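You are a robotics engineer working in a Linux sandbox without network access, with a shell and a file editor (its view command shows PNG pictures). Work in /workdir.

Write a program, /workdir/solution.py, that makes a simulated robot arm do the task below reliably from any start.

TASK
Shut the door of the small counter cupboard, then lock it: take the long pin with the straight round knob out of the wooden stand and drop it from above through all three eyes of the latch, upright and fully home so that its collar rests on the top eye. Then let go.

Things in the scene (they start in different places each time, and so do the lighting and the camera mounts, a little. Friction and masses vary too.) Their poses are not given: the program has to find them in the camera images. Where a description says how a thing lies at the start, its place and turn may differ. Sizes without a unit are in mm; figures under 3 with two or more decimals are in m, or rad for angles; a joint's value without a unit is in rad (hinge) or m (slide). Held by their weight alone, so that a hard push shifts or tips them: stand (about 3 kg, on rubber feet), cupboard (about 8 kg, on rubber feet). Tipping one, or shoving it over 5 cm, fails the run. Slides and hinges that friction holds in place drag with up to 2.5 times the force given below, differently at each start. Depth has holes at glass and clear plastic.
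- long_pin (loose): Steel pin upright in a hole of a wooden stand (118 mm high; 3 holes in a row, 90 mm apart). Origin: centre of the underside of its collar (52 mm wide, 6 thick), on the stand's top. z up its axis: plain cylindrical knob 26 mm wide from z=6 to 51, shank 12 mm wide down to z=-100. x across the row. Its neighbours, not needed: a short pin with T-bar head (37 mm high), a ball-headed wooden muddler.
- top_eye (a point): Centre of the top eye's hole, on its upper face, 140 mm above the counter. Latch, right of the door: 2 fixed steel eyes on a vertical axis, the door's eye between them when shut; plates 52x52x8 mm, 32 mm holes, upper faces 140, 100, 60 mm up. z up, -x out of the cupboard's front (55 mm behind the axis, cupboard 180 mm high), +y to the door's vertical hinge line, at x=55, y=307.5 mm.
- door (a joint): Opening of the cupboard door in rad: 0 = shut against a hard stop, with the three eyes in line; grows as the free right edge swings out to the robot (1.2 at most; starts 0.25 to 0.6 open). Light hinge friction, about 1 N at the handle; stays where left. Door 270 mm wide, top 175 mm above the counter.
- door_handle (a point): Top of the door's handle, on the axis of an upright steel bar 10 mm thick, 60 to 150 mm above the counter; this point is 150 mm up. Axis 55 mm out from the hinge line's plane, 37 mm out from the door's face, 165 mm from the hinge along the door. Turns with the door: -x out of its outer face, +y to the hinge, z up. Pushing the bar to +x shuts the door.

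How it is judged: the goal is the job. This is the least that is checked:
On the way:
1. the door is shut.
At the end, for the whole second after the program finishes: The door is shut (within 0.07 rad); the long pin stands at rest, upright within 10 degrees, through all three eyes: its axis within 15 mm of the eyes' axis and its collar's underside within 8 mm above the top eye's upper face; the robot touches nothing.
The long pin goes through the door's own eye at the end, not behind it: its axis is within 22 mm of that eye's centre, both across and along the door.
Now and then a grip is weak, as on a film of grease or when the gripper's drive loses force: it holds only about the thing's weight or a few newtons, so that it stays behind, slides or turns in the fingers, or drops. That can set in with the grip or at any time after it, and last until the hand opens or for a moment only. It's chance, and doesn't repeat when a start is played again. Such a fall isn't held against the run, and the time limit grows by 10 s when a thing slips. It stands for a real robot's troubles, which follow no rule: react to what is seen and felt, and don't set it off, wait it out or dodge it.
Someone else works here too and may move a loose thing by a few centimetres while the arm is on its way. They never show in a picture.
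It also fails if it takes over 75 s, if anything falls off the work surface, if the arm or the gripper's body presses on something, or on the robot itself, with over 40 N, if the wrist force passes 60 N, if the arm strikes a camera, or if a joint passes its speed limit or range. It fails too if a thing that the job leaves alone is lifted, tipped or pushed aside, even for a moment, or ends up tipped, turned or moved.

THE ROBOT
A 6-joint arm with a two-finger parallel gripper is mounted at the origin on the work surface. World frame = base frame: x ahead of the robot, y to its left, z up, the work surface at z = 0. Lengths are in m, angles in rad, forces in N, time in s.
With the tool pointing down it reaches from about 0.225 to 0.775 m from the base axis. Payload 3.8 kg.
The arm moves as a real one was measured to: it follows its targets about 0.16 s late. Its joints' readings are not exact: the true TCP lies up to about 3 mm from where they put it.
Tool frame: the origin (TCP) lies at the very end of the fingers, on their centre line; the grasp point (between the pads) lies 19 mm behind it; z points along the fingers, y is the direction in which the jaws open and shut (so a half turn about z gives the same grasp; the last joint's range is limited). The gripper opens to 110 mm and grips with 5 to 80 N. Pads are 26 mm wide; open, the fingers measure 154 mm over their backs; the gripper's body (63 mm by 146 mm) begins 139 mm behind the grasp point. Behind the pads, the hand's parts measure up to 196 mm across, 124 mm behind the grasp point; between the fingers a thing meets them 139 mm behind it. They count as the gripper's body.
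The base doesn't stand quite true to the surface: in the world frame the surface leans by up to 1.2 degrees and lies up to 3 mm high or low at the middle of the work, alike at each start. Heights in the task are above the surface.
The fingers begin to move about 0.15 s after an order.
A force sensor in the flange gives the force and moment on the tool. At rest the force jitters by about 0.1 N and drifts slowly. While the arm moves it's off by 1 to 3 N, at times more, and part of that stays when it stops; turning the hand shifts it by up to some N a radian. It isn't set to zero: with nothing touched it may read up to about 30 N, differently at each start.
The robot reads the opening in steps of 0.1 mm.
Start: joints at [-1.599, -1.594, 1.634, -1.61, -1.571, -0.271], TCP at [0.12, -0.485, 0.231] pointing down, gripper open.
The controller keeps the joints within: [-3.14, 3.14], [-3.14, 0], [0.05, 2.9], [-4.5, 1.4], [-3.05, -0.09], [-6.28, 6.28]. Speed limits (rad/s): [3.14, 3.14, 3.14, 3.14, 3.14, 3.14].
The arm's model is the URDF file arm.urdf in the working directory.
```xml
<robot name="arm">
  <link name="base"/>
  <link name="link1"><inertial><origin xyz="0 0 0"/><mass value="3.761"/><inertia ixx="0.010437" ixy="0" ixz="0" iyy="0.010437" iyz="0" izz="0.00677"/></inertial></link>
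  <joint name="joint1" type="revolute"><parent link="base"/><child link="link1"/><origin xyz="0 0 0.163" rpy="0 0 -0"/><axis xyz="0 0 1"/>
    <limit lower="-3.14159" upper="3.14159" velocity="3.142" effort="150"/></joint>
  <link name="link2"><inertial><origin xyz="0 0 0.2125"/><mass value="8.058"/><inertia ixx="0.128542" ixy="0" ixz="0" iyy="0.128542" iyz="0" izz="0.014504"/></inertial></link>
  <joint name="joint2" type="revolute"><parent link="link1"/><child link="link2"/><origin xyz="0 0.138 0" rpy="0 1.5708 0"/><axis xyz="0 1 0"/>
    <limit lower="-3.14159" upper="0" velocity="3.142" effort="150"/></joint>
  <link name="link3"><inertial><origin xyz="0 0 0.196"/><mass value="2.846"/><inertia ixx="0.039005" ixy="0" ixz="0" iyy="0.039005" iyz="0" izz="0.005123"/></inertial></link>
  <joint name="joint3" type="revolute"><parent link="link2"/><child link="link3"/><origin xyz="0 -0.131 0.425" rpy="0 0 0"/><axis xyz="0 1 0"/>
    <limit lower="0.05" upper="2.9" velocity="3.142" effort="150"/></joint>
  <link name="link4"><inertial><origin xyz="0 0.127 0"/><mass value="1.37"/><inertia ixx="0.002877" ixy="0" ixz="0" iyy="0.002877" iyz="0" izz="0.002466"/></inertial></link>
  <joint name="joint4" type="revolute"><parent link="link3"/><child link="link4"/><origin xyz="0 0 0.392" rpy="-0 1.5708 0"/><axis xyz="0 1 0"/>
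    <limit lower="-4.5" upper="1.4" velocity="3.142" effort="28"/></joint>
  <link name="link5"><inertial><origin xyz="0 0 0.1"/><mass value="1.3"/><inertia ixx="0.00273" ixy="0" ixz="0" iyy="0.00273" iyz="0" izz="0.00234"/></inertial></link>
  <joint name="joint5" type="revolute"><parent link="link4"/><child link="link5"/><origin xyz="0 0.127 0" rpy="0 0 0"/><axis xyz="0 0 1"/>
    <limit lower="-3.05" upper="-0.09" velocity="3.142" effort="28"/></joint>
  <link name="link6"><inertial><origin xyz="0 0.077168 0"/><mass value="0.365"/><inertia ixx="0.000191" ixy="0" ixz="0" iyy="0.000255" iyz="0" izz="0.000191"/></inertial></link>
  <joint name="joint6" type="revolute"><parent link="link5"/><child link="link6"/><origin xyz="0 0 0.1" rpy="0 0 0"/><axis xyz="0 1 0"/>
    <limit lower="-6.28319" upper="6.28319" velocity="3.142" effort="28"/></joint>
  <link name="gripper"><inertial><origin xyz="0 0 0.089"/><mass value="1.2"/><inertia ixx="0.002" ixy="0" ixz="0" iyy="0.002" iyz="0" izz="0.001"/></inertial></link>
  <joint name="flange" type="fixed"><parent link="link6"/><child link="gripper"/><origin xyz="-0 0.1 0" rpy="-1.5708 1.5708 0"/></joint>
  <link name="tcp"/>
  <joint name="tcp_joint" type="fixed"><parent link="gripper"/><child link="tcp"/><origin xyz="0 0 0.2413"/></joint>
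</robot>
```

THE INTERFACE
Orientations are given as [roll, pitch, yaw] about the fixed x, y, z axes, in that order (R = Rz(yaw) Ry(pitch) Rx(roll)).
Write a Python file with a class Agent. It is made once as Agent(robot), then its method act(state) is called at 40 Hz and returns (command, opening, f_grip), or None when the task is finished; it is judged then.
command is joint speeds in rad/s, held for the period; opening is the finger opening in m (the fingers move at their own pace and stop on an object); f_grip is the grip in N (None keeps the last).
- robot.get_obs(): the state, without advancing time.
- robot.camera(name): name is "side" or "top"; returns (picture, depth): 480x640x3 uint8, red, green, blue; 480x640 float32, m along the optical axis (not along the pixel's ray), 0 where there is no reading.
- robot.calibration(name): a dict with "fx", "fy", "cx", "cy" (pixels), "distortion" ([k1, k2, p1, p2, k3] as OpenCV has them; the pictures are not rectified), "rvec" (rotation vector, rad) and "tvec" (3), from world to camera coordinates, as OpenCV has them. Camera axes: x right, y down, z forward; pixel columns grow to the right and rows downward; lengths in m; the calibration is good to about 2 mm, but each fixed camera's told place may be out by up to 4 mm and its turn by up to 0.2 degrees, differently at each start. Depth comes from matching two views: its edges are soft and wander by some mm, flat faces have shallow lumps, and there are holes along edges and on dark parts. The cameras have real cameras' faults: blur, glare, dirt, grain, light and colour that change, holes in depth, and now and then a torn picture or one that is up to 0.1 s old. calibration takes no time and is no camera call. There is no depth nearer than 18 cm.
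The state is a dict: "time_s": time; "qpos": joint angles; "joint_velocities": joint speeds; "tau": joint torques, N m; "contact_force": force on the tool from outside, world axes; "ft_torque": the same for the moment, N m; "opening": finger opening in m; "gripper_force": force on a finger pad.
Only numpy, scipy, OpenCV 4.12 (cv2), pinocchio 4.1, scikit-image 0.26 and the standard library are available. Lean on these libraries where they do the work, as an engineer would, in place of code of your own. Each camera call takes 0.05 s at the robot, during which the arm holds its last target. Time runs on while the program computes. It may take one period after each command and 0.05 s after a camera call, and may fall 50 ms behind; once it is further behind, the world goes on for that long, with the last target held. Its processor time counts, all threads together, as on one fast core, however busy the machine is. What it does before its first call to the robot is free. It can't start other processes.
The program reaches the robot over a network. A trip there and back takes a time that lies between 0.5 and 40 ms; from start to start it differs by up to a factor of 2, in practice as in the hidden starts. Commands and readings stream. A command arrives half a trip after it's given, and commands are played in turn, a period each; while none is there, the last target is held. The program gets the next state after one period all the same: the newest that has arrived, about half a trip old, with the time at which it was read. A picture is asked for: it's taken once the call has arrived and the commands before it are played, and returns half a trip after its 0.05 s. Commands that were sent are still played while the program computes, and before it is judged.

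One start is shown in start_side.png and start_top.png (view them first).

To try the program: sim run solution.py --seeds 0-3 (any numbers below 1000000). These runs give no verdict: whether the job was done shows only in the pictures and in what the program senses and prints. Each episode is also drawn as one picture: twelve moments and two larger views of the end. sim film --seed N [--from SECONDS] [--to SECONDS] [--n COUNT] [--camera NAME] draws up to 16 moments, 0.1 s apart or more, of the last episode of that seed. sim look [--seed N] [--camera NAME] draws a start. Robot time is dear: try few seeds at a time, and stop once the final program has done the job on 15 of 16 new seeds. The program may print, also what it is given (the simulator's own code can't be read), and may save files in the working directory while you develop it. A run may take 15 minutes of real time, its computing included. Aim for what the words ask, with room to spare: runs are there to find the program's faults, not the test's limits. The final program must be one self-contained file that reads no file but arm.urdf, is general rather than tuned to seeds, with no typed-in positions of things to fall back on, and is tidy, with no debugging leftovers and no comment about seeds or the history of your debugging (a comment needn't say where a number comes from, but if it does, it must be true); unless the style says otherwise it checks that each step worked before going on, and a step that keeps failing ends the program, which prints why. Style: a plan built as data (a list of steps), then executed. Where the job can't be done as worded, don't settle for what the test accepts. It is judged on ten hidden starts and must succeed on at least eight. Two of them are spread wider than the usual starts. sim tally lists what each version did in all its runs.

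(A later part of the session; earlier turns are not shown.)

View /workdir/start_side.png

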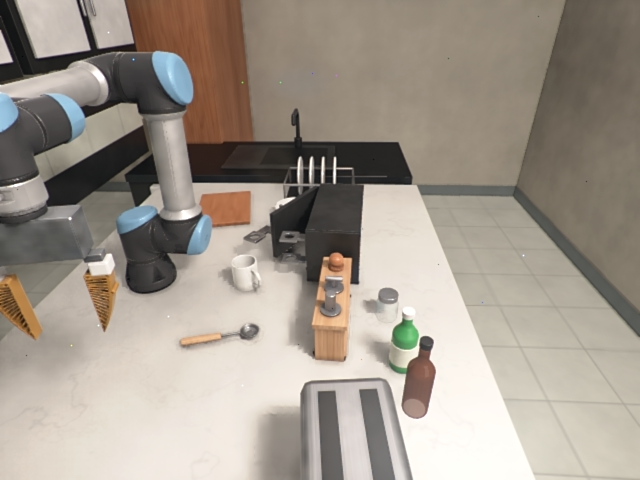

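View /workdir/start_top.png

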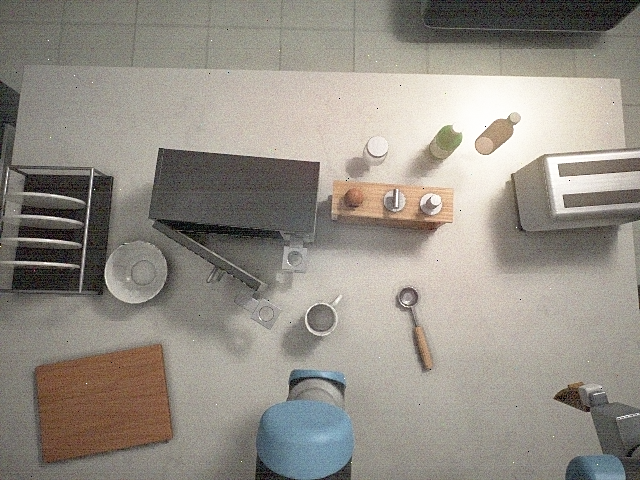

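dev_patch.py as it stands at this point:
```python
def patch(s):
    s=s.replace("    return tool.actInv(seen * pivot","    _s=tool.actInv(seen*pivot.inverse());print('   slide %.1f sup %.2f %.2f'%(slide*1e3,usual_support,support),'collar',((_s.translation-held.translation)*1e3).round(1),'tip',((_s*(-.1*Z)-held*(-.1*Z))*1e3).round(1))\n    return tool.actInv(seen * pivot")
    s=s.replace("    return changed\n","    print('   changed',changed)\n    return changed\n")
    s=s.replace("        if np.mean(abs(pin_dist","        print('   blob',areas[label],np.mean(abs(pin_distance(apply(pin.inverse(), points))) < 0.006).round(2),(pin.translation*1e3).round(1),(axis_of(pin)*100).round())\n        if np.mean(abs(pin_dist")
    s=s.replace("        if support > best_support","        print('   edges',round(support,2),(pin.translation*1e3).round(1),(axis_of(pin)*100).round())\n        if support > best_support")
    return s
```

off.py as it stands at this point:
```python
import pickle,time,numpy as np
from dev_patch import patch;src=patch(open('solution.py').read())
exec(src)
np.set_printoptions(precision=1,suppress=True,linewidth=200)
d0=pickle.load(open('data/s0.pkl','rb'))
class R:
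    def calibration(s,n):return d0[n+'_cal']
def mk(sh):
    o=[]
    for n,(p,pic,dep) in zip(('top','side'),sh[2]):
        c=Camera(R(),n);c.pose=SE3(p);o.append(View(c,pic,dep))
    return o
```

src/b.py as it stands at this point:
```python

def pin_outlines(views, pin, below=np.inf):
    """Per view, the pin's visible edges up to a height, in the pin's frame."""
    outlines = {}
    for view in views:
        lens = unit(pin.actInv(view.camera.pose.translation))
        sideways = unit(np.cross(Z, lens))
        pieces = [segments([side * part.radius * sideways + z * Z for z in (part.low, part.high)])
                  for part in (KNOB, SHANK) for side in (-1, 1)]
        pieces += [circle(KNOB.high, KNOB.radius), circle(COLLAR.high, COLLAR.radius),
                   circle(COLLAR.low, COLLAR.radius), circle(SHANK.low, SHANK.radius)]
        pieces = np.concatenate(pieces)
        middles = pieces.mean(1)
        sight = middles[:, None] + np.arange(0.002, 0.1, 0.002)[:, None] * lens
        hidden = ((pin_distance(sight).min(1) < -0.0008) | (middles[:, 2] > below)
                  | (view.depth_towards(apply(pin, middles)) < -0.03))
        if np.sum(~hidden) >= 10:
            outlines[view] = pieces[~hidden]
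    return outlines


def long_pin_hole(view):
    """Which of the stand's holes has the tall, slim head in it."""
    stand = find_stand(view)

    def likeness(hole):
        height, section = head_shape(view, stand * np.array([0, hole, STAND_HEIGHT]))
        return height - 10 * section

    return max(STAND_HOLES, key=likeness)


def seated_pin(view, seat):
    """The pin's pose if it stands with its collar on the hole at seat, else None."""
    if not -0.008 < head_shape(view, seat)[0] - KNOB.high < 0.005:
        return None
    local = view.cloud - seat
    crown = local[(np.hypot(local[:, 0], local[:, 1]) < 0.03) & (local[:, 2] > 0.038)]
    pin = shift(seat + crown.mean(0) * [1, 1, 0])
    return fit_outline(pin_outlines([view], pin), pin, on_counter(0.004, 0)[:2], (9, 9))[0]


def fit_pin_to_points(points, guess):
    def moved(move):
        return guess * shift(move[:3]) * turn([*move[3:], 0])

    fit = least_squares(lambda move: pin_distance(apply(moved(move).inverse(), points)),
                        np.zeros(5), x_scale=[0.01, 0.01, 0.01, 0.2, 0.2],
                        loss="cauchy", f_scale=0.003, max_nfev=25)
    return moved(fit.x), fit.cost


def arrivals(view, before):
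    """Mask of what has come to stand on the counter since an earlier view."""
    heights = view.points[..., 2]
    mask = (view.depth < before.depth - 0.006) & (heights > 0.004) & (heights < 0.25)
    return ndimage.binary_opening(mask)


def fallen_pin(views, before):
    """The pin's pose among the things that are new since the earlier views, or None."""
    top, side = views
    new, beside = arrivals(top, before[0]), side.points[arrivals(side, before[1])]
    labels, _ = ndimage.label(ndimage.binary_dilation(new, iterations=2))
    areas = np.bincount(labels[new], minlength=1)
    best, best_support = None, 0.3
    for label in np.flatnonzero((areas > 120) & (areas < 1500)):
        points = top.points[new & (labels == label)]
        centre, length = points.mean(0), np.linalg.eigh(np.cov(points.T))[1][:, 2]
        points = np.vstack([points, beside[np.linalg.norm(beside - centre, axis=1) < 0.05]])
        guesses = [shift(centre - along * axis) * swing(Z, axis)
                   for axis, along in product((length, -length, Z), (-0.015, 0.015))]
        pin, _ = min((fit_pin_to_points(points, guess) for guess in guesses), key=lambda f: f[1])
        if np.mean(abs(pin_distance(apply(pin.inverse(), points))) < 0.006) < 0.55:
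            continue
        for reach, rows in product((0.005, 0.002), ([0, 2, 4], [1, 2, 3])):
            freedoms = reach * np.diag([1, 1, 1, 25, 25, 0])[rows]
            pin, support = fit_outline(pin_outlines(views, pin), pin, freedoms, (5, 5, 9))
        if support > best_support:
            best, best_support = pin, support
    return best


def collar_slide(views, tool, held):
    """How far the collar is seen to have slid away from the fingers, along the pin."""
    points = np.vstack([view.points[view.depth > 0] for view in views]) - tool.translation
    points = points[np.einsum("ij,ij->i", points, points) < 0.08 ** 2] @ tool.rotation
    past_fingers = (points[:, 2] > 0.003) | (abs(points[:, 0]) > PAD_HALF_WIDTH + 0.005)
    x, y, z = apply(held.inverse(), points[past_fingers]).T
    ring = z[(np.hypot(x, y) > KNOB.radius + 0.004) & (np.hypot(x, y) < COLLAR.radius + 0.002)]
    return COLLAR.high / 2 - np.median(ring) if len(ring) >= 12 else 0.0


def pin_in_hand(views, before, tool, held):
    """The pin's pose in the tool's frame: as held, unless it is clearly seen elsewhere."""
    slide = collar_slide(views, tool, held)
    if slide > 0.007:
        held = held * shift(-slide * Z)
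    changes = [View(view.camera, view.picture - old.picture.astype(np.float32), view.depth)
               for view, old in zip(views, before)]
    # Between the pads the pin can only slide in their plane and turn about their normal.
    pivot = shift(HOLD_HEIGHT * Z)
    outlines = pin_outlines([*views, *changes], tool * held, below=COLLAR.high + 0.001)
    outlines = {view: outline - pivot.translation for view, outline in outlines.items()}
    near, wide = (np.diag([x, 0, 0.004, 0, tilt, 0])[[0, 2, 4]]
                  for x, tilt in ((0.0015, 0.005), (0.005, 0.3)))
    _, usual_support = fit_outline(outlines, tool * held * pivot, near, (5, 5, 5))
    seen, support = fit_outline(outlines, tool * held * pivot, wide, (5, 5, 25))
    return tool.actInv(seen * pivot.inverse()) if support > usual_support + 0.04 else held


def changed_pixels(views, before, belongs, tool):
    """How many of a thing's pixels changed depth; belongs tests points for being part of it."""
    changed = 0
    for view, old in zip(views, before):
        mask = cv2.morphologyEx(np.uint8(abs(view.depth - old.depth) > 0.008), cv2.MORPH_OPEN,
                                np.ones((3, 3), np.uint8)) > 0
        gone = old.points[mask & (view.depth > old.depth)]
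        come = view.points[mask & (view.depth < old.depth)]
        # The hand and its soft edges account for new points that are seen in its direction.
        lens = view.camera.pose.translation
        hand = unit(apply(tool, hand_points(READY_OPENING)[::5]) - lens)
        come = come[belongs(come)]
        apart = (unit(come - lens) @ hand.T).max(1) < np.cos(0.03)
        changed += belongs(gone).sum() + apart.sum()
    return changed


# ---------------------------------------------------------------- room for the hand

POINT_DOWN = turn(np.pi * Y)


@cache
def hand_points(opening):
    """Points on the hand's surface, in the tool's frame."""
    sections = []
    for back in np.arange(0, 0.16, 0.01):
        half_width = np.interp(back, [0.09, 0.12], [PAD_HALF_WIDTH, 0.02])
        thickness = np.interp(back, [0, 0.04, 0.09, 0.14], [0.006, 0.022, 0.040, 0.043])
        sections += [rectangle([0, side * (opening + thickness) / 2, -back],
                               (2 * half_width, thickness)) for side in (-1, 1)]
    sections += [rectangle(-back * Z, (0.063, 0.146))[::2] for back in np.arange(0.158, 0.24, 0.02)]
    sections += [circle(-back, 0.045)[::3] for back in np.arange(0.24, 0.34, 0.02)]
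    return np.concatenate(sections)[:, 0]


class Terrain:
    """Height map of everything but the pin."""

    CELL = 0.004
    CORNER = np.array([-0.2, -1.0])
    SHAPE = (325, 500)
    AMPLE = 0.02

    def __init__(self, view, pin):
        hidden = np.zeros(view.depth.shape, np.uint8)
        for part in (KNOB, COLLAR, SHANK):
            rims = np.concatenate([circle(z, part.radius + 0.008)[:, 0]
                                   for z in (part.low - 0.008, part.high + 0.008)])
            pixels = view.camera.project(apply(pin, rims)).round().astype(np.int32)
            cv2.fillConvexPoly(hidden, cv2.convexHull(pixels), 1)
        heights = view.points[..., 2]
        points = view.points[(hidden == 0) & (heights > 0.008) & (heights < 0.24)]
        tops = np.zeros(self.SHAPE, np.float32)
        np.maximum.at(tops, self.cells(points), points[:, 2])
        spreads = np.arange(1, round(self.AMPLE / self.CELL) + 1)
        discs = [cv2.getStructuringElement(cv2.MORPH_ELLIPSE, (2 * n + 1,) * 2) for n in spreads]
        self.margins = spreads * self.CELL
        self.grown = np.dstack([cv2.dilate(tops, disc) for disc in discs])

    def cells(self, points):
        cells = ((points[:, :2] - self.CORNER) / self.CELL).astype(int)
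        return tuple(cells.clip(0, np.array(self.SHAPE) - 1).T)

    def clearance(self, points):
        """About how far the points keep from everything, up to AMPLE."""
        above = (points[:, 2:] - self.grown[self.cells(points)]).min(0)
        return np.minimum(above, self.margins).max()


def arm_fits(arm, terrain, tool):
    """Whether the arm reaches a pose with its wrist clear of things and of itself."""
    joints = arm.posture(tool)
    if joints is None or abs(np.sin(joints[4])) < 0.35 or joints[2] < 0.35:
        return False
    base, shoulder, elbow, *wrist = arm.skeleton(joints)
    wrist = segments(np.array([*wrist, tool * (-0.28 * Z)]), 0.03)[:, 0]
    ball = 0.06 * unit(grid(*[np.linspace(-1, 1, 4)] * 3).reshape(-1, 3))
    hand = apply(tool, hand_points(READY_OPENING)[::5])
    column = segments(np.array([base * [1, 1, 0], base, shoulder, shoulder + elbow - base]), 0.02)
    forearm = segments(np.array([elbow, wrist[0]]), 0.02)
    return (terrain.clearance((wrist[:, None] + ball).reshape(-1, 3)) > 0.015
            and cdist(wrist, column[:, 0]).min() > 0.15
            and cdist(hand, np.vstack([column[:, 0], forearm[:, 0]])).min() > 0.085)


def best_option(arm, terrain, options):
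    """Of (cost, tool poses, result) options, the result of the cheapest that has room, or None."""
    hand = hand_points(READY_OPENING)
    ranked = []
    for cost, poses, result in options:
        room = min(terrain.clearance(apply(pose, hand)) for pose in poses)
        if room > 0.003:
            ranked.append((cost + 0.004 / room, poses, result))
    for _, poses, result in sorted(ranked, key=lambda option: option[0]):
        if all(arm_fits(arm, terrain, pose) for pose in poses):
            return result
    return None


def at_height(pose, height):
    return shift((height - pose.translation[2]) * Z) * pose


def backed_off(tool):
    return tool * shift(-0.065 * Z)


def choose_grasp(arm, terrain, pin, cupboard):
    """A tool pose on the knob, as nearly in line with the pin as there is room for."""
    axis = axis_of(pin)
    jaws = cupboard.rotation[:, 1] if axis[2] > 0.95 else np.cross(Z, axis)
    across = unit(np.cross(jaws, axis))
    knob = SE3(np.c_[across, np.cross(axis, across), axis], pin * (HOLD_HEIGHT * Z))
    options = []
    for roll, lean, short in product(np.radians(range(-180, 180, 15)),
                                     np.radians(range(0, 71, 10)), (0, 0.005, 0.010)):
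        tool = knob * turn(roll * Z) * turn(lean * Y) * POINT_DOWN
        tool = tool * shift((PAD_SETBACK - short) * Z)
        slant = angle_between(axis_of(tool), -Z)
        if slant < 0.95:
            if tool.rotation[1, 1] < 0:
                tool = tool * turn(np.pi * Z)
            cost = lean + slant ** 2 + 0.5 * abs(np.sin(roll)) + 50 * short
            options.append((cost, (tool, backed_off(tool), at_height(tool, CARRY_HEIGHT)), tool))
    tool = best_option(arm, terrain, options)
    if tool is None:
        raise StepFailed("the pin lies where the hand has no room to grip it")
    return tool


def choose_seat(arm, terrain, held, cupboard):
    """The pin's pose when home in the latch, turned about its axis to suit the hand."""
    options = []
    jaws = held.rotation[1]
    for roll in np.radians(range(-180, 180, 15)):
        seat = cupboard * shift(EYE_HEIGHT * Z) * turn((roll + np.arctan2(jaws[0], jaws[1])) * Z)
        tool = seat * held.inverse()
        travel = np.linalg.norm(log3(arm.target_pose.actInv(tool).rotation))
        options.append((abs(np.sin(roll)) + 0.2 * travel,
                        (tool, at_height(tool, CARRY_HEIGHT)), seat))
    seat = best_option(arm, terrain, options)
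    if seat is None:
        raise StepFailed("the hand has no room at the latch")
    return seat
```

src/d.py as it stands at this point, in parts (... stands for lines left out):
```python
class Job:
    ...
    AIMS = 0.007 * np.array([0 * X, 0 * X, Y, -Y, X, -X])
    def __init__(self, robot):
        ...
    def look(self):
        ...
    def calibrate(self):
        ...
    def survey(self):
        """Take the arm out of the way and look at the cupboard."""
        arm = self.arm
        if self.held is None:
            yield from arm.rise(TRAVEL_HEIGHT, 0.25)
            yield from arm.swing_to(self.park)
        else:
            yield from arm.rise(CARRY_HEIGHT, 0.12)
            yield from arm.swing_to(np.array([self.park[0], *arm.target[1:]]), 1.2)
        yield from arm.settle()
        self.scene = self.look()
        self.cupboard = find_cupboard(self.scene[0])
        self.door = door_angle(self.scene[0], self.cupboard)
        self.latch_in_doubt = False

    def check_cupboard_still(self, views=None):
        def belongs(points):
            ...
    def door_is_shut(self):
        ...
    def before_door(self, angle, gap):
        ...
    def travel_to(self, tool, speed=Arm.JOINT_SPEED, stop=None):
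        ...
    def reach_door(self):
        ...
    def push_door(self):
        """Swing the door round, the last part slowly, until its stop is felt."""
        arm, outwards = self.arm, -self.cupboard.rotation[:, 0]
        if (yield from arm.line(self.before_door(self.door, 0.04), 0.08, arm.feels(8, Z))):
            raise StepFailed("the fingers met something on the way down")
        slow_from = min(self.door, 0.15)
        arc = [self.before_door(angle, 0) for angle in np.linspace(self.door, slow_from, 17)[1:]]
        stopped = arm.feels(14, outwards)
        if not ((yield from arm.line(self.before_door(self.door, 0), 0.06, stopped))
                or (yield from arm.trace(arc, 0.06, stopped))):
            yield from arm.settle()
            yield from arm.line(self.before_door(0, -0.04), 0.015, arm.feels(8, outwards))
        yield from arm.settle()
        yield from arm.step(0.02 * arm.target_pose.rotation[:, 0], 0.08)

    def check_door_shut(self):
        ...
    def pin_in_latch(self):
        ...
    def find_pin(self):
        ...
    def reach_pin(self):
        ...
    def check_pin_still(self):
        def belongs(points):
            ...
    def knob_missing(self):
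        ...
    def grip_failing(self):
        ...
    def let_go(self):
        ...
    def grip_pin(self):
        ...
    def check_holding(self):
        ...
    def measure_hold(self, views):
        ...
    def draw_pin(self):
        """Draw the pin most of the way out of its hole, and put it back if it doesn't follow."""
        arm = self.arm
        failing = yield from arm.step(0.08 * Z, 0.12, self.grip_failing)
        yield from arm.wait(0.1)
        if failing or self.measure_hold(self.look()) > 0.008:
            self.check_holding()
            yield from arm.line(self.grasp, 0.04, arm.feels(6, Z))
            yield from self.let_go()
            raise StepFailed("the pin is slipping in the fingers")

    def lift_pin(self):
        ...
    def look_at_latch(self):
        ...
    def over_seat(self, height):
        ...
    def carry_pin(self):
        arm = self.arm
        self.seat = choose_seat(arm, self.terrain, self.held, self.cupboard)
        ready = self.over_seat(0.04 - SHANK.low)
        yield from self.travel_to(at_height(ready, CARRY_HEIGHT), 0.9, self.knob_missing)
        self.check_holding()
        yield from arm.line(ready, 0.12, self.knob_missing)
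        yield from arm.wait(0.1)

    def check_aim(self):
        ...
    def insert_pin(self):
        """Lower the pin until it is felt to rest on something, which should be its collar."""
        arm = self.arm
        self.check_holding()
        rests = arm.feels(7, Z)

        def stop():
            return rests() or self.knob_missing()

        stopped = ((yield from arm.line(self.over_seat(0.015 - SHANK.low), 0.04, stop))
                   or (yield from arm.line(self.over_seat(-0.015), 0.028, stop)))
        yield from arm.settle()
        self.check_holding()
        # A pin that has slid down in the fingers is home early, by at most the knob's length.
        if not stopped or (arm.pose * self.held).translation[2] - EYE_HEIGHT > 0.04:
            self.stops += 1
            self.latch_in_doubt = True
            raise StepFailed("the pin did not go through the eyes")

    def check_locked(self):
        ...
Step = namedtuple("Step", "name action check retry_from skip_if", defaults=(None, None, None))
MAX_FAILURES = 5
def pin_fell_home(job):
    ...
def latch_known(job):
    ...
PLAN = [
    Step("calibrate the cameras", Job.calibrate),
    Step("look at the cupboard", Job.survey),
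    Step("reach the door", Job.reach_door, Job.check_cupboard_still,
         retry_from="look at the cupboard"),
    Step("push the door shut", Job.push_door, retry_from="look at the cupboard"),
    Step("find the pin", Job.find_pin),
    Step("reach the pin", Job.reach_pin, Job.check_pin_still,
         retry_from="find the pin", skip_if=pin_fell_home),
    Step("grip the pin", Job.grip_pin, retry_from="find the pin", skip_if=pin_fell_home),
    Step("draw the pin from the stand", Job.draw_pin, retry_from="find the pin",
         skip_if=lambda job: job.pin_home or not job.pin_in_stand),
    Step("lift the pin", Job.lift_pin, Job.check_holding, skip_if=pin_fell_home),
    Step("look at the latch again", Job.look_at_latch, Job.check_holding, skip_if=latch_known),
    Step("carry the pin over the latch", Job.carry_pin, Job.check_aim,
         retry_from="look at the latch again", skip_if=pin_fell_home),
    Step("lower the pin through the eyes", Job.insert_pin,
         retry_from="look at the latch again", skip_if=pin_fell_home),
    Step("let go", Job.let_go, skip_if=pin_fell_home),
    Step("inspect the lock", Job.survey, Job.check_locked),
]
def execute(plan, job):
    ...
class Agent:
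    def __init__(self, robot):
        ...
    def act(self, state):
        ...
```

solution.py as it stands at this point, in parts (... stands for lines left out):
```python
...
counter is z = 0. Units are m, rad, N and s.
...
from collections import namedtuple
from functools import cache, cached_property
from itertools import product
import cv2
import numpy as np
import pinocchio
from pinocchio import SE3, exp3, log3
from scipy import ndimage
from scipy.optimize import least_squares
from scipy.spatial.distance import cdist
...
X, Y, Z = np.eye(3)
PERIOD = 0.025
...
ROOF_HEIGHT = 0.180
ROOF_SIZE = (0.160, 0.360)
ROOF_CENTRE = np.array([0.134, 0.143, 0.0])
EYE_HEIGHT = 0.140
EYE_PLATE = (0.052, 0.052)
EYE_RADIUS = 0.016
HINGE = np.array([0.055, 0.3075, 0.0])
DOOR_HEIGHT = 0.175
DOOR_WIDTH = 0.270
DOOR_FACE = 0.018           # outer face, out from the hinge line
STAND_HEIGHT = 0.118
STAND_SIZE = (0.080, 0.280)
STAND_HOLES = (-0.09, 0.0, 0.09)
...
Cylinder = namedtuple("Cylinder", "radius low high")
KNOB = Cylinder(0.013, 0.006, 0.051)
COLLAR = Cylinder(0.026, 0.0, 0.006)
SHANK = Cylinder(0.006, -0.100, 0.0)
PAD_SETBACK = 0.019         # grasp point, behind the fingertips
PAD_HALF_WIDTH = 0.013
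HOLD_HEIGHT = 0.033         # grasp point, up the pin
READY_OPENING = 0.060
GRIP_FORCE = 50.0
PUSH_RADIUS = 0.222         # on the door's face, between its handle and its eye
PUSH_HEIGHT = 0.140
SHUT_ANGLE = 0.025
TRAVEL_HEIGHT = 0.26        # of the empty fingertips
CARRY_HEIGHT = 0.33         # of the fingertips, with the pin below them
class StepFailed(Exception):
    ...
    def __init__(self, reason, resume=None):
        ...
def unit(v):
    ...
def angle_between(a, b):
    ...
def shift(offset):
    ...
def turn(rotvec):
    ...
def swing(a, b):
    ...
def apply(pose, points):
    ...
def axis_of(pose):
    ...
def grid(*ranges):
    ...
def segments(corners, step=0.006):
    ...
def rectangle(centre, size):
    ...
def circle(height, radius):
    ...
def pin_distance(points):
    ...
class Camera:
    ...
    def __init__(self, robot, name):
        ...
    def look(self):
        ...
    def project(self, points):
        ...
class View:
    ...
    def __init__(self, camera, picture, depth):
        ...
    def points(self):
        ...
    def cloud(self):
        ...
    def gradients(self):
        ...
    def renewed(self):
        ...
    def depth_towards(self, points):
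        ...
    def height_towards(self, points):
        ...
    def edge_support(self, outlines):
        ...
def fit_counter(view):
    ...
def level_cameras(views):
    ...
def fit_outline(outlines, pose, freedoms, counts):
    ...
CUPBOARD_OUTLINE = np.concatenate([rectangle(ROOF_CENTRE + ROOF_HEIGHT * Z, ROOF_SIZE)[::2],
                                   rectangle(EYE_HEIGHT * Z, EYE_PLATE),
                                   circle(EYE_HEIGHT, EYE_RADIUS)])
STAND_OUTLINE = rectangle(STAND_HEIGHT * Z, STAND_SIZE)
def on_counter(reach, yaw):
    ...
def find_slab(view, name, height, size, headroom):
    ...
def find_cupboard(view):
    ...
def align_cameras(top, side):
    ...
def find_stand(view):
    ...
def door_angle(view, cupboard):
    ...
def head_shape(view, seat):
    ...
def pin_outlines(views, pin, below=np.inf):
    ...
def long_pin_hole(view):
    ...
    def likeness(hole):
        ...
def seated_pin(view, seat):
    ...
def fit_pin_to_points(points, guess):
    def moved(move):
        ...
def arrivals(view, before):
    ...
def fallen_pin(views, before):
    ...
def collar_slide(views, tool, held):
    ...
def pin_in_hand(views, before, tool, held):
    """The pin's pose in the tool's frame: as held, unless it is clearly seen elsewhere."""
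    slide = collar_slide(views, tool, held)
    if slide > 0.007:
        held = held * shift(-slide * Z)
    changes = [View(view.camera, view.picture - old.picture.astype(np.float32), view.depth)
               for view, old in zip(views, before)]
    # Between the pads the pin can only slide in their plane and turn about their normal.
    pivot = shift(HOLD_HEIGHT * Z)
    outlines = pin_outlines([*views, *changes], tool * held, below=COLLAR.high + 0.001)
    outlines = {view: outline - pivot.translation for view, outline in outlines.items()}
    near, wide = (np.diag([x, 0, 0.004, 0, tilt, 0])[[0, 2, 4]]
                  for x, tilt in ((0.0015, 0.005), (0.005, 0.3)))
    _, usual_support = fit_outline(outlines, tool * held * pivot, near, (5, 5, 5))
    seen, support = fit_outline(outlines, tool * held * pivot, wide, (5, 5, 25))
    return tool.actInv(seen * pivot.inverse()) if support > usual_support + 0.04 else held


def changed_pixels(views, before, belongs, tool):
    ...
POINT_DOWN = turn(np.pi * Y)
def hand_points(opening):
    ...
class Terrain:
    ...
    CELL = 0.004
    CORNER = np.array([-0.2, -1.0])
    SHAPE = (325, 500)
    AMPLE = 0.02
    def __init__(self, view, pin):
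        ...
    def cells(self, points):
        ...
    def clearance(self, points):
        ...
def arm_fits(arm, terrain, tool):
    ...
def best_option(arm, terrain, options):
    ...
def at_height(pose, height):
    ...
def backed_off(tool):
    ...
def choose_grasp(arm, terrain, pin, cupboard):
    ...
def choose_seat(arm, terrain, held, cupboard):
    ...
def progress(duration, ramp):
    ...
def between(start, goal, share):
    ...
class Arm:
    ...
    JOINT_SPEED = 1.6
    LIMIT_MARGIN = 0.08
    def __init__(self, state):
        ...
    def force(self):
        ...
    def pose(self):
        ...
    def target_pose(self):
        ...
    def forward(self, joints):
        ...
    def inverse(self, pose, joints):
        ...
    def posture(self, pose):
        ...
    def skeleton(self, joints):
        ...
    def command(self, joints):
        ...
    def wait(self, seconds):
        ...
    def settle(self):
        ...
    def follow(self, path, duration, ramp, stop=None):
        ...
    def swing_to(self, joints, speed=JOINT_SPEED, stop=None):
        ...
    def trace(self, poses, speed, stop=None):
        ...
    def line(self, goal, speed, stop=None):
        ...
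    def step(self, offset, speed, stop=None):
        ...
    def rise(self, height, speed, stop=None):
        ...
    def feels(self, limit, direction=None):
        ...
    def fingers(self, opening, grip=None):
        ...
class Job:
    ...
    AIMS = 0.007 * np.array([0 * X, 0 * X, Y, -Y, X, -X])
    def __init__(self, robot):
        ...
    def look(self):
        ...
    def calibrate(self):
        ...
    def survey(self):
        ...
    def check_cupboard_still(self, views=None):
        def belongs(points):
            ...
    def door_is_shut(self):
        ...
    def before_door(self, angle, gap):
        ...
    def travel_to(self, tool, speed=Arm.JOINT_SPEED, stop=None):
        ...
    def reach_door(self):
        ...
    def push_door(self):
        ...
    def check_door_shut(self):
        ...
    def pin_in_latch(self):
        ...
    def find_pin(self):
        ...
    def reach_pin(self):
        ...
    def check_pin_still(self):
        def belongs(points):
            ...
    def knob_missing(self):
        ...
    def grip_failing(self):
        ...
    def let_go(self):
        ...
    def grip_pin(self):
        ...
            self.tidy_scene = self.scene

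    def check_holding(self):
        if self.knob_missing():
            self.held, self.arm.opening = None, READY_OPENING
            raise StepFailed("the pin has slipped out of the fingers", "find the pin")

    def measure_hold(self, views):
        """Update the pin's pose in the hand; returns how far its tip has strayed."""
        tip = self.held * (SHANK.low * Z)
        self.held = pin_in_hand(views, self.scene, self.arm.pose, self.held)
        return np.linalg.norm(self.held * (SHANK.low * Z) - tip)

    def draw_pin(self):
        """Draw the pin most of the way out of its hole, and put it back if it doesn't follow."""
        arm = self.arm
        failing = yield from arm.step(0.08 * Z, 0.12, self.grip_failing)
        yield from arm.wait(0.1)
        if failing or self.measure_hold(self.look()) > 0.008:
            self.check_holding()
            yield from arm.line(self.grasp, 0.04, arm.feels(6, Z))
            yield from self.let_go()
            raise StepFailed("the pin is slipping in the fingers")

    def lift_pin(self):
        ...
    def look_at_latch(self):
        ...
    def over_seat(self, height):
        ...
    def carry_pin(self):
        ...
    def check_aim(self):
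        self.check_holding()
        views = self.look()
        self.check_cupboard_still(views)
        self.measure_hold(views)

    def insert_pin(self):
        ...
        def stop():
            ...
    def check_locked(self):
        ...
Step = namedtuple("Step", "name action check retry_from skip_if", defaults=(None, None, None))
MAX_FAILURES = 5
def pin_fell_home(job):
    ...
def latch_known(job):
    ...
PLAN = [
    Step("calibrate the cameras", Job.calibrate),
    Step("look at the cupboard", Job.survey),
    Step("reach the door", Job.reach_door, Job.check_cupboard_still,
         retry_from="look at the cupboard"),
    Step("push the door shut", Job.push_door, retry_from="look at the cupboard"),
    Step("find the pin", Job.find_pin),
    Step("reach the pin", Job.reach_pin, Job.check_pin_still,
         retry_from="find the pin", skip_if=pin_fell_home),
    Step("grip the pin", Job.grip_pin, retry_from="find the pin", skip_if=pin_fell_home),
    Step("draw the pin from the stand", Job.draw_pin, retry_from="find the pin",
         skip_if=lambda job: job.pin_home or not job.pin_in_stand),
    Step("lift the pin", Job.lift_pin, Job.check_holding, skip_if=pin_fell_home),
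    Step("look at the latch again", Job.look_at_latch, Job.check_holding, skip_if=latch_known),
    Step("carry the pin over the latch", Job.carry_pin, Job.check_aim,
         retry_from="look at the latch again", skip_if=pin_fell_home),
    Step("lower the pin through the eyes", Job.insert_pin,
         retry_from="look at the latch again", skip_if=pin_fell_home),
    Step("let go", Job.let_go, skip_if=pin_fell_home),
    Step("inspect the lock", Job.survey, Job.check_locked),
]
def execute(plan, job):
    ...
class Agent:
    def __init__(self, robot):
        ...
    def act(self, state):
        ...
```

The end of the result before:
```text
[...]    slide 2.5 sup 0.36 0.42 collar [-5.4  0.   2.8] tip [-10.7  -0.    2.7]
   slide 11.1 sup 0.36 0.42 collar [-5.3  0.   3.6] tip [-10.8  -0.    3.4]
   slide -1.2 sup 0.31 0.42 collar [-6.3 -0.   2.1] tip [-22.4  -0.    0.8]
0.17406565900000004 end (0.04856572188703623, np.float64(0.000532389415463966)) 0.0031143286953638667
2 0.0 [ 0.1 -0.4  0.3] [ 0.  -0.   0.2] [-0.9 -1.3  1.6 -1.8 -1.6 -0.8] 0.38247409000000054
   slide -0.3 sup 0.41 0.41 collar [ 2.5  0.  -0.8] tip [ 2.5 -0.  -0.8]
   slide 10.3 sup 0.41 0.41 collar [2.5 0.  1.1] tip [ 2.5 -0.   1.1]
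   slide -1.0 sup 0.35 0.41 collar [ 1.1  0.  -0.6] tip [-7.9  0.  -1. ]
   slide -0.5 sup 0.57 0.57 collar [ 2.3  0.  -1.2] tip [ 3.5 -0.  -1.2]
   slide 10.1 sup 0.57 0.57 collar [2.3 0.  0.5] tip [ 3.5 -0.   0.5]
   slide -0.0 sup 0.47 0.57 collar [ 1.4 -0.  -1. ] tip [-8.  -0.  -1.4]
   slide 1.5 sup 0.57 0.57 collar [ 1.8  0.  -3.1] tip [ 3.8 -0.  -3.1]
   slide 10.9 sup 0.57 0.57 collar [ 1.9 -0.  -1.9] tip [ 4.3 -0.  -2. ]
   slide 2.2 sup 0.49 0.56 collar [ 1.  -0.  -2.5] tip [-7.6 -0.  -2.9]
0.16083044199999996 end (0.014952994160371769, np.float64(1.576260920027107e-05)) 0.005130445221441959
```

```bash
cd /workdir; sed -i 's/usual_support + 0.04/usual_support + 0.025/' src/b.py
python3 - <<'E'
s=open('src/d.py').read()
a=s.index("    def measure_hold");b=s.index("    def draw_pin")
s=s[:a]+s[b:]
s=s.replace("self.measure_hold(self.look()) > 0.008","collar_slide(self.look(), arm.pose, self.held) > 0.007")
s=s.replace("        self.measure_hold(views)","        self.held = pin_in_hand(views, self.scene, self.arm.pose, self.held)")
open('src/d.py','w').write(s)
E
cat > src/harness.py <<'E'

import pickle,time
_shots=[];_log=[];_step=['']
_look=Job.look
def look(s):
    vs=_look(s);_shots.append((_step[0],s.arm.pose.homogeneous,[(v.camera.pose.homogeneous,v.picture,v.depth) for v in vs]));return vs
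Job.look=look
def wrap(st):
    def a(j):
        _step[0]=st.name;_step[1:]=[j.arm.state['time_s']]
        yield from st.action(j)
        if st.name.startswith('lower'): print('   seat gap %.1f'%(((j.arm.pose*j.held).translation[2]-.14)*1e3),'t %.1f'%j.arm.state['time_s'])
        if st.name.startswith('grip'): print('   held',(j.held.translation*1e3).round(1),axis_of(j.held).round(2),j.arm.state['opening'],'t %.1f'%j.arm.state['time_s'])
        if st.name.startswith('inspect'):
            e=j.cupboard*(.14*Z);p=seated_pin(j.scene[0],e);print('   end door %.3f head %.1f'%(j.door,head_shape(j.scene[0],e)[0]*1e3),p and ((p.translation-e)*1e3).round(1))
    return st._replace(action=a)
PLAN=[wrap(s) for s in PLAN]
_A=Agent
class Agent(_A):
    t0=None
    def act(s,st):
        c=_A.act(s,st);arm=s.job.arm
        _log.append((_step[0],st['time_s'],*arm.pose.translation,*arm.target_pose.translation,*arm.force,st['opening'],st['gripper_force']))
        if DROP and c:
            if s.t0 is None and _step[0].startswith(DROP[0]) and st['time_s']-_step[1]>DROP[1]+DROP[2]*(abs(_log[0][8])%1): s.t0=st['time_s'];print('   TEST: hand opened at %.1f'%s.t0)
            if s.t0 and st['time_s']<s.t0+.2: c=(c[0],.04,c[2])
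        if c is None or 72<st['time_s']<72.03:
            f='data/r_%d.pkl'%(time.time_ns()%10**6);pickle.dump((_log,_shots),open(f,'wb'));print(f)
        return c
E
cat > mk.sh <<'E'
cat src/{a,b,c,d}.py > solution.py
python3 -c "
from dev_patch import patch
open('dev.py','w').write(patch(open('solution.py').read())+'\nDROP=${1:-None}\n'+open('src/harness.py').read())"
E
bash mk.sh; sim run dev.py --seeds 1-4
```

```text
seed 1: ran (37.45 s, 0.55 s of it while the program computed)
  peaks (forces smoothed over 0.04 s; joint_speed as a share of its limit): {'wrist_N': 26.71, 'joint_speed': 0.51}
  printed:
       changed 63
       changed 0
       held [ 0.  0. 14.] [-0.  0. -1.] 0.023 t 20.7
       changed 51
       slide 5.3 sup 0.49 0.49 collar [ 0.7 -0.  -0.9] tip [ 2.6 -0.  -0.9]
       seat gap -0.8 t 32.3
       end door 0.003 head 48.4 [-0.   3.8  0. ]
    Done: the door is shut and the pin is home in the latch.
    data/r_216403.pkl
seed 2: stopped at 75.00 s: out of time (75.0 s, 0.99 s of it while the program computed)
  peaks (forces smoothed over 0.04 s; joint_speed as a share of its limit): {'wrist_N': 15.89, 'joint_speed': 0.52}; upsets: ['cupboard was moved 19 mm at 9.6 s']
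  printed:
       changed 47
       changed 28
       held [ 0.  0. 14.] [-0.  0. -1.] 0.023 t 21.3
       changed 38
       slide 15.1 sup 0.41 0.41 collar [ 2.  -0.  -6.2] tip [ 1.6 -0.  -6.2]
    32.9 s: 'lower the pin through the eyes' failed: the pin did not go through the eyes
       changed 24
       slide -10.1 sup 0.39 0.39 collar [ 1.8 -0.  -6.2] tip [ 1.4 -0.  -6.2]
    46.5 s: 'lower the pin through the eyes' failed: the pin did not go through the eyes
       changed 2
       slide -10.7 sup 0.39 0.39 collar [ 1.5 -0.  -6.3] tip [ 2.4 -0.  -6.3]
    60.1 s: 'lower the pin through the eyes' failed: the pin did not go through the eyes
       changed 10
       slide -11.2 sup 0.38 0.39 collar [ 3.7  0.  -6.3] tip [ 1.4 -0.  -6.3]
    data/r_475335.pkl
    73.6 s: 'lower the pin through the eyes' failed: the pin did not go through the eyes
seed 3: ran (41.69 s, 0.61 s of it while the program computed)
  peaks (forces smoothed over 0.04 s; joint_speed as a share of its limit): {'wrist_N': 27.33, 'joint_speed': 0.51}; upsets: ['cupboard was moved 25 mm at 3.7 s']
  printed:
       changed 2638
    4.0 s: 'reach the door' failed: the cupboard has been moved
       changed 19
       changed 26
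       held [-0.  0. 14.] [ 0.  0. -1.] 0.023 t 25.3
       changed 1
       slide 0.1 sup 0.53 0.53 collar [-3.6 -0.   3.7] tip [-2.6 -0.   3.7]
       seat gap 0.6 t 36.7
       end door 0.009 head 50.5 [ 2.4 -4.8  0. ]
    Done: the door is shut and the pin is home in the latch.
    data/r_917638.pkl
seed 4: ran (37.36 s, 0.41 s of it while the program computed)
  peaks (forces smoothed over 0.04 s; joint_speed as a share of its limit): {'wrist_N': 27.48, 'joint_speed': 0.52}
  printed:
       changed 9
       changed 6
       held [ 0.  0. 14.] [-0.  0. -1.] 0.023 t 21.1
       changed 33
       slide 0.1 sup 0.51 0.51 collar [-0.7  0.  -2.8] tip [-0.3 -0.  -2.8]
       seat gap -0.1 t 32.3
       end door 0.003 head 48.1 [-1.3 -4.4  0. ]
    Done: the door is shut and the pin is home in the latch.
    data/r_36919.pkl
seed 1 drawn, picture: /workdir/pics/film_19_1.png
seed 2 drawn, picture: /workdir/pics/film_19_2.png
seed 3 drawn, picture: /workdir/pics/film_19_3.png
seed 4 drawn, picture: /workdir/pics/film_19_4.png
4 run
```

```bash
cd /workdir; cat > t5.py <<'E'
from off import *
import sys,itertools
log,sh=pickle.load(open(sys.argv[1],'rb'))
for k,g in itertools.groupby(log,lambda l:l[0]):
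    g=list(g);F=np.array([l[8:11] for l in g]);d=np.linalg.norm(F-F[0],axis=1);print('%-32s %.1f'%(k,g[0][1]),np.array(g[-1][2:5])*1e3,'peak %.1f at %.1f'%(d.max(),g[d.argmax()][1]),F[d.argmax()]-F[0],g[-1][11],round(min(l[12] for l in g),1))
cols=[]
for s in sh:
    if s[0][:4] in('draw','carr'):
        tool=SE3(s[1]);c=[]
        for v in mk(s):
            u=v.camera.project(tool.translation[None])[0]
            c.append(cv2.resize(cv2.getRectSubPix(v.picture,(80,120),(float(u[0]),float(u[1]+25)))[...,::-1],None,fx=4,fy=4,interpolation=2))
            print(s[0],collar_slide([v],tool,shift([0,0,.014])*turn(np.pi*Y)))
        cols.append(np.vstack(c))
if cols:cv2.imwrite('pics/o.png',np.hstack(cols))
E
python3 t5.py data/r_216403.pkl;python3 t5.py data/r_475335.pkl
```

View /workdir/pics/o.png

```text
calibrate the cameras            0.0 [ 119.2 -488.7  222.7] peak 0.0 at 0.0 [0. 0. 0.] 0.1105 0.0
look at the cupboard             0.5 [ 119.2 -488.7  259.9] peak 4.1 at 0.7 [-0.8  0.7 -4. ] 0.11 0.0
reach the door                   1.3 [344.2 233.9 200.6] peak 10.9 at 3.2 [ 2.1 10.6 -1.5] 0.0005 0.0
push the door shut               4.1 [448.3 213.2 140. ] peak 18.6 at 11.2 [-16.3  -2.    8.7] 0.0005 0.0
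find the pin                     11.8 [ 120.7 -488.3  259.9] peak 12.0 at 14.1 [ -3.4 -11.5   0.8] 0.0005 0.0
reach the pin                    14.4 [ 477.1 -270.1  197.6] peak 13.5 at 15.9 [ 6.4 11.9  0.7] 0.06 0.0
grip the pin                     16.8 [ 477.1 -270.1  132. ] peak 4.2 at 20.2 [-0.4  2.3  3.5] 0.023 0.0
draw the pin from the stand      20.7 [ 477.1 -270.1  211.7] peak 4.1 at 21.1 [ 0.1  0.4 -4. ] 0.023 50.0
lift the pin                     21.9 [ 477.2 -270.2  329. ] peak 2.0 at 23.1 [ 0.9  1.6 -0.8] 0.023 50.0
carry the pin over the latch     23.6 [451.  123.1 294.1] peak 4.3 at 24.3 [ 2.  -3.8  0.5] 0.023 50.0
lower the pin through the eyes   25.9 [451.  123.1 153.1] peak 34.0 at 32.1 [-6.4 -0.8 33.4] 0.023 50.0
let go                           32.3 [451.3 123.1 211.3] peak 2.8 at 33.6 [ 0.6 -0.5  2.7] 0.06 0.0
inspect the lock                 33.7 [ 120.3 -488.4  260. ] peak 13.5 at 35.2 [ -0.3 -13.5  -1.4] 0.06 0.0
draw the pin from the stand 0.0
draw the pin from the stand -0.0013691119322180772
carry the pin over the latch 0.005314956057019814
carry the pin over the latch 0.0
calibrate the cameras            0.0 [ 120.3 -489.1  223.3] peak 0.0 at 0.0 [0. 0. 0.] 0.1105 0.0
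look at the cupboard             0.6 [ 120.3 -489.1  259.9] peak 2.8 at 0.8 [ 0.6 -0.9 -2.6] 0.11 0.0
reach the door                   1.3 [365.5 116.9 200.6] peak 6.0 at 3.1 [-0.3  5.9 -0.6] 0.0005 0.0
push the door shut               4.0 [486.6  49.9 140. ] peak 18.4 at 12.1 [-16.3   2.1   8.2] 0.0005 0.0
find the pin                     12.8 [ 121.8 -488.7  259.9] peak 6.2 at 14.4 [ 5.2 -3.3 -0.8] 0.0005 0.0
reach the pin                    15.1 [ 450.5 -381.9  197.5] peak 6.3 at 16.6 [ 3.7  5.  -0.7] 0.06 0.0
grip the pin                     17.5 [ 450.6 -382.   132. ] peak 4.2 at 20.9 [-0.9 -2.3  3.4] 0.023 0.0
draw the pin from the stand      21.3 [ 450.5 -381.9  211.5] peak 3.9 at 21.6 [-0.9 -0.4 -3.8] 0.023 50.0
lift the pin                     22.6 [ 450.6 -382.   328.9] peak 3.0 at 23.8 [1.3 2.3 1.3] 0.023 50.0
carry the pin over the latch     24.2 [472.2 -45.6 294. ] peak 5.8 at 24.7 [-2.2 -4.8 -2.3] 0.023 50.0
lower the pin through the eyes   26.4 [472.2 -45.6 153.9] peak 2.2 at 28.9 [1.9 0.8 0.6] 0.023 50.0
look at the latch again          32.9 [ 117.  -464.6  323. ] peak 5.3 at 36.1 [-4.  -3.5 -0.3] 0.023 50.0
carry the pin over the latch     36.4 [471.9 -45.3 309.2] peak 6.7 at 38.5 [0.9 6.6 0.1] 0.023 50.0
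lower the pin through the eyes   39.5 [471.9 -45.3 153.9] peak 2.4 at 43.5 [0.6 2.2 0.8] 0.023 50.0
look at the latch again          46.5 [ 117.  -464.3  323. ] peak 6.0 at 48.7 [ 2.3  5.5 -0.8] 0.023 50.0
carry the pin over the latch     50.0 [471.9 -38.1 309.2] peak 7.0 at 52.2 [0.4 7.  0.1] 0.023 50.0
lower the pin through the eyes   53.0 [471.9 -38.1 153.9] peak 2.3 at 55.8 [0.8 1.4 1.7] 0.023 50.0
look at the latch again          60.1 [ 116.9 -463.7  322.9] peak 7.2 at 63.2 [-3.6 -6.2 -0.7] 0.023 50.0
carry the pin over the latch     63.5 [471.9 -52.4 309.2] peak 7.0 at 65.8 [ 0.1  7.  -0.1] 0.023 50.0
lower the pin through the eyes   66.6 [471.9 -52.4 186.5] peak 1.9 at 69.4 [-1.  -0.6  1.5] 0.023 50.0
draw the pin from the stand 0.004686260490880216
draw the pin from the stand 0.00014216542325247179
carry the pin over the latch 0.0
carry the pin over the latch 0.015103719672871385
carry the pin over the latch 0.0
carry the pin over the latch 0.0050160188547662375
carry the pin over the latch 0.0
carry the pin over the latch 0.004163901103828722
carry the pin over the latch 0.0
carry the pin over the latch 0.003909393946216726
```

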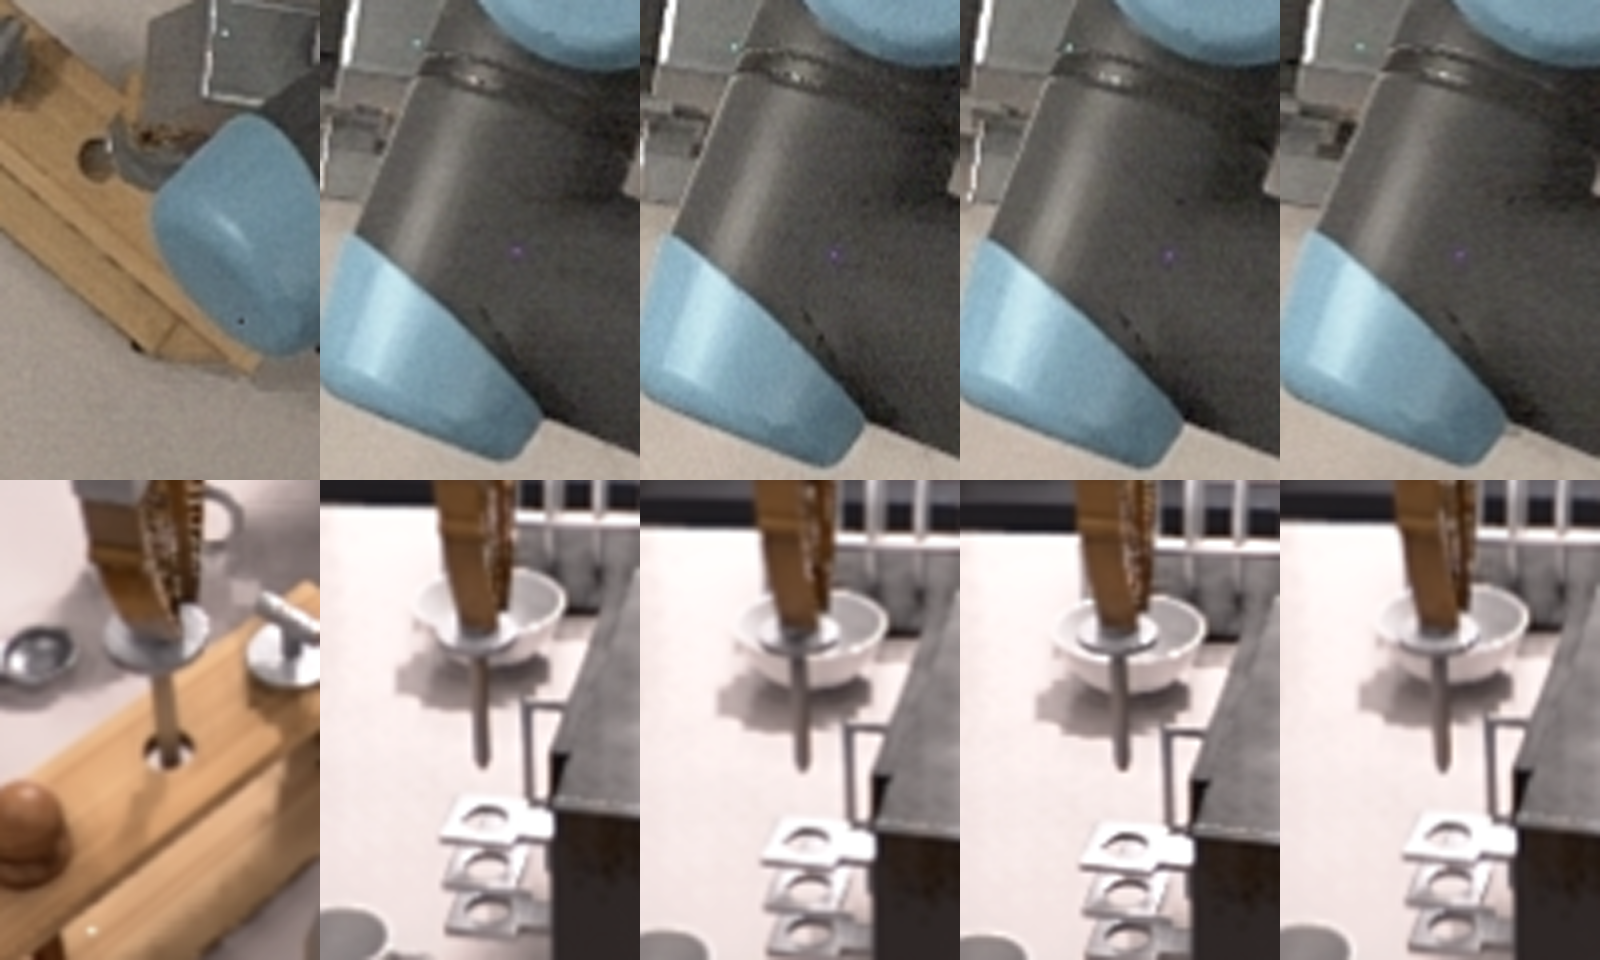

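```bash
cd /workdir; python3 - <<'E'
s=open('src/b.py').read()
a=s.index("def collar_slide");b=s.index("def pin_in_hand")
s=s[:a]+'''def collar_slide(views, tool, held):
    """How far the collar is seen to have slid away from the fingers, along the pin."""
    pin, heights = tool * held, []
    for view in views:
        points = view.points[abs(view.points[..., 2] - tool.translation[2]) < 0.07]
        in_tool, in_pin = apply(tool.inverse(), points), apply(pin.inverse(), points)
        past_fingers = (in_tool[:, 2] > 0.003) | (abs(in_tool[:, 0]) > PAD_HALF_WIDTH + 0.005)
        # Soft depth edges smear the shank away from the camera, so only the near half counts.
        facing = in_pin @ unit(pin.actInv(view.camera.pose.translation) * [1, 1, 0]) > -0.006
        radius = np.hypot(in_pin[:, 0], in_pin[:, 1])
        ring = (radius > KNOB.radius + 0.002) & (radius < COLLAR.radius + 0.004)
        heights.extend(in_pin[past_fingers & facing & ring, 2])
    return COLLAR.high / 2 - np.median(heights) if len(heights) >= 12 else 0.0


'''+s[b:]
s=s.replace("    if slide > 0.007:","    if abs(slide) > 0.007:")
open('src/b.py','w').write(s)
s=open('src/d.py').read()
s=s.replace('''        stopped = ((yield from arm.line(self.over_seat(0.015 - SHANK.low), 0.04, stop))
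                   or (yield from arm.line(self.over_seat(-0.015), 0.028, stop)))
''','''        lowest = at_height(self.over_seat(0), EYE_HEIGHT)
        stopped = ((yield from arm.line(self.over_seat(0.007), 0.03, stop))
                   or (yield from arm.line(lowest, 0.012, stop)))
''')
s=s.replace('''        yield from arm.settle()
        yield from arm.fingers(2 * KNOB.radius + 0.01, 10.0)
''','''        yield from arm.wait(0.1)
''')
open('src/d.py','w').write(s)
E
bash mk.sh "(\"carry\",0.2,0.7)"; for f in data/r_*; do python3 t5.py $f | grep -v peak | awk '{printf "%.1f ", $NF*1000}'; echo; done;  sim run dev.py --seeds 5-8
```

```text
0.0 -3.2 5.3 0.0 
0.0 -1.4 0.0 -2.5 
3.6 -1.1 0.0 -1.5 0.0 -1.6 0.0 -0.6 0.0 -1.1 
33.0 -1.3 0.0 -1.0 
seed 5: ran (27.33 s, 0.56 s of it while the program computed)
  peaks (forces smoothed over 0.04 s; joint_speed as a share of its limit): {'wrist_N': 16.09, 'joint_speed': 0.51}
  printed:
       changed 20
       changed 12
       held [-0.  0. 14.] [ 0.  0. -1.] 0.023 t 19.2
       TEST: hand opened at 23.0
    23.2 s: 'carry the pin over the latch' failed: the pin has slipped out of the fingers
       end door 0.007 head 48.8 [-4.1  3.4  0. ]
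    Done: the door is shut and the pin is home in the latch.
    data/r_393975.pkl
seed 6: ran (59.56 s, 1.29 s of it while the program computed)
  peaks (forces smoothed over 0.04 s; joint_speed as a share of its limit): {'wrist_N': 15.15, 'joint_speed': 0.52}
  printed:
       changed 13
       changed 12
    21.9 s: 'grip the pin' failed: the fingers have no firm hold of the knob
       changed 1
       held [-0.1  0.  14. ] [ 0.  0. -1.] 0.021500000000000002 t 29.0
       TEST: hand opened at 32.5
    33.0 s: 'carry the pin over the latch' failed: the pin has slipped out of the fingers
       blob 126 0.57 [480.  -72.5  84. ] [-30.   9.  95.]
       edges 0.39 [480.8 -68.9  84.4] [-22.   5.  98.]
       blob 615 0.87 [369.8  86.9  19.8] [96. 19. 21.]
       edges 0.4 [370.4  87.4  23.4] [97. 16. 19.]
       changed 21
       held [31.   0.  -7.7] [-0.94  0.   -0.34] 0.023 t 41.4
       changed 15
       slide -0.8 sup 0.53 0.54 collar [0.3 0.  0.4] tip [-0.6  0.   3. ]
       seat gap -0.6 t 53.8
       end door 0.004 head 49.7 [-0.3  0.9  0. ]
    Done: the door is shut and the pin is home in the latch.
    data/r_149434.pkl
seed 7: ran (49.88 s, 0.8 s of it while the program computed)
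  peaks (forces smoothed over 0.04 s; joint_speed as a share of its limit): {'wrist_N': 16.9, 'joint_speed': 0.51}
  printed:
       changed 78
       changed 16
       held [-0.  0. 14.] [ 0.  0. -1.] 0.023 t 20.0
       TEST: hand opened at 23.6
    24.2 s: 'carry the pin over the latch' failed: the pin has slipped out of the fingers
       blob 211 0.53 [561.  328.5 116. ] [ -7. -47.  88.]
       blob 585 0.87 [455.2  -8.   21.1] [-18.  96.  22.]
       edges 0.44 [450.7  -9.3  23.3] [-16.  96.  22.]
       changed 0
       held [-28.5   0.   -2.5] [ 0.87  0.   -0.5 ] 0.022875 t 32.4
       changed 10
       slide -6.3 sup 0.51 0.53 collar [ 2.4  0.  -6.2] tip [ 4.4  0.  -2.8]
       seat gap -3.5 t 44.6
       end door 0.002 head 50.2 [-0.3 -0.1  0. ]
    Done: the door is shut and the pin is home in the latch.
    data/r_614714.pkl
seed 8: ran (33.13 s, 2.58 s of it while the program computed)
  peaks (forces smoothed over 0.04 s; joint_speed as a share of its limit): {'wrist_N': 17.56, 'joint_speed': 0.51}
  printed:
       changed 13
       changed 1
       held [-0.  0. 14.] [ 0.  0. -1.] 0.023 t 20.6
       TEST: hand opened at 24.0
    24.6 s: 'carry the pin over the latch' failed: the pin has slipped out of the fingers
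       blob 536 0.83 [722.4 -38.4  22. ] [98.  9. 20.]
       edges 0.46 [721.9 -39.1  23.1] [96. 12. 24.]
       blob 125 0.72 [514.9 658.8 104.2] [  9. -69.  72.]
       edges 0.38 [521.5 653.1 100.7] [-13. -78.  61.]
    25.8 s: 'find the pin' failed: the pin lies where the hand has no room to grip it
       blob 543 0.79 [722.3 -40.6  21.7] [98.  7. 20.]
       edges 0.45 [721.8 -41.5  24.6] [96. 10. 27.]
    27.3 s: 'find the pin' failed: the pin lies where the hand has no room to grip it
       blob 533 0.82 [722.9 -40.9  21.7] [97.  8. 21.]
       edges 0.45 [721.9 -41.4  24.5] [96. 10. 27.]
       blob 127 0.86 [540.2 176.8  96.2] [16. -3. 99.]
       edges 0.39 [549.7 187.3  93.2] [ 3. 15. 99.]
       blob 129 0.62 [494.8  83.9  84.9] [  9. -42.  90.]
       edges 0.4 [505.2  85.2  85.1] [-13. -56.  82.]
    28.6 s: 'find the pin' failed: the pin lies where the hand has no room to grip it
       blob 574 0.81 [720.4 -40.4  22.6] [97.  9. 22.]
       edges 0.45 [721.8 -41.4  24.4] [96. 10. 27.]
    29.9 s: 'find the pin' failed: the pin lies where the hand has no room to grip it
       blob 567 0.79 [720.9 -41.1  22.1] [98.  7. 21.]
       edges 0.44 [721.8 -41.5  24.6] [96. 10. 27.]
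    31.1 s: 'find the pin' failed: the pin lies where the hand has no room to grip it
    Giving up: 'find the pin' has failed 5 times.
    data/r_566168.pkl
seed 5 drawn, picture: /workdir/pics/film_23_5.png
seed 6 drawn, picture: /workdir/pics/film_23_6.png
seed 7 drawn, picture: /workdir/pics/film_23_7.png
seed 8 drawn, picture: /workdir/pics/film_23_8.png
4 run
```

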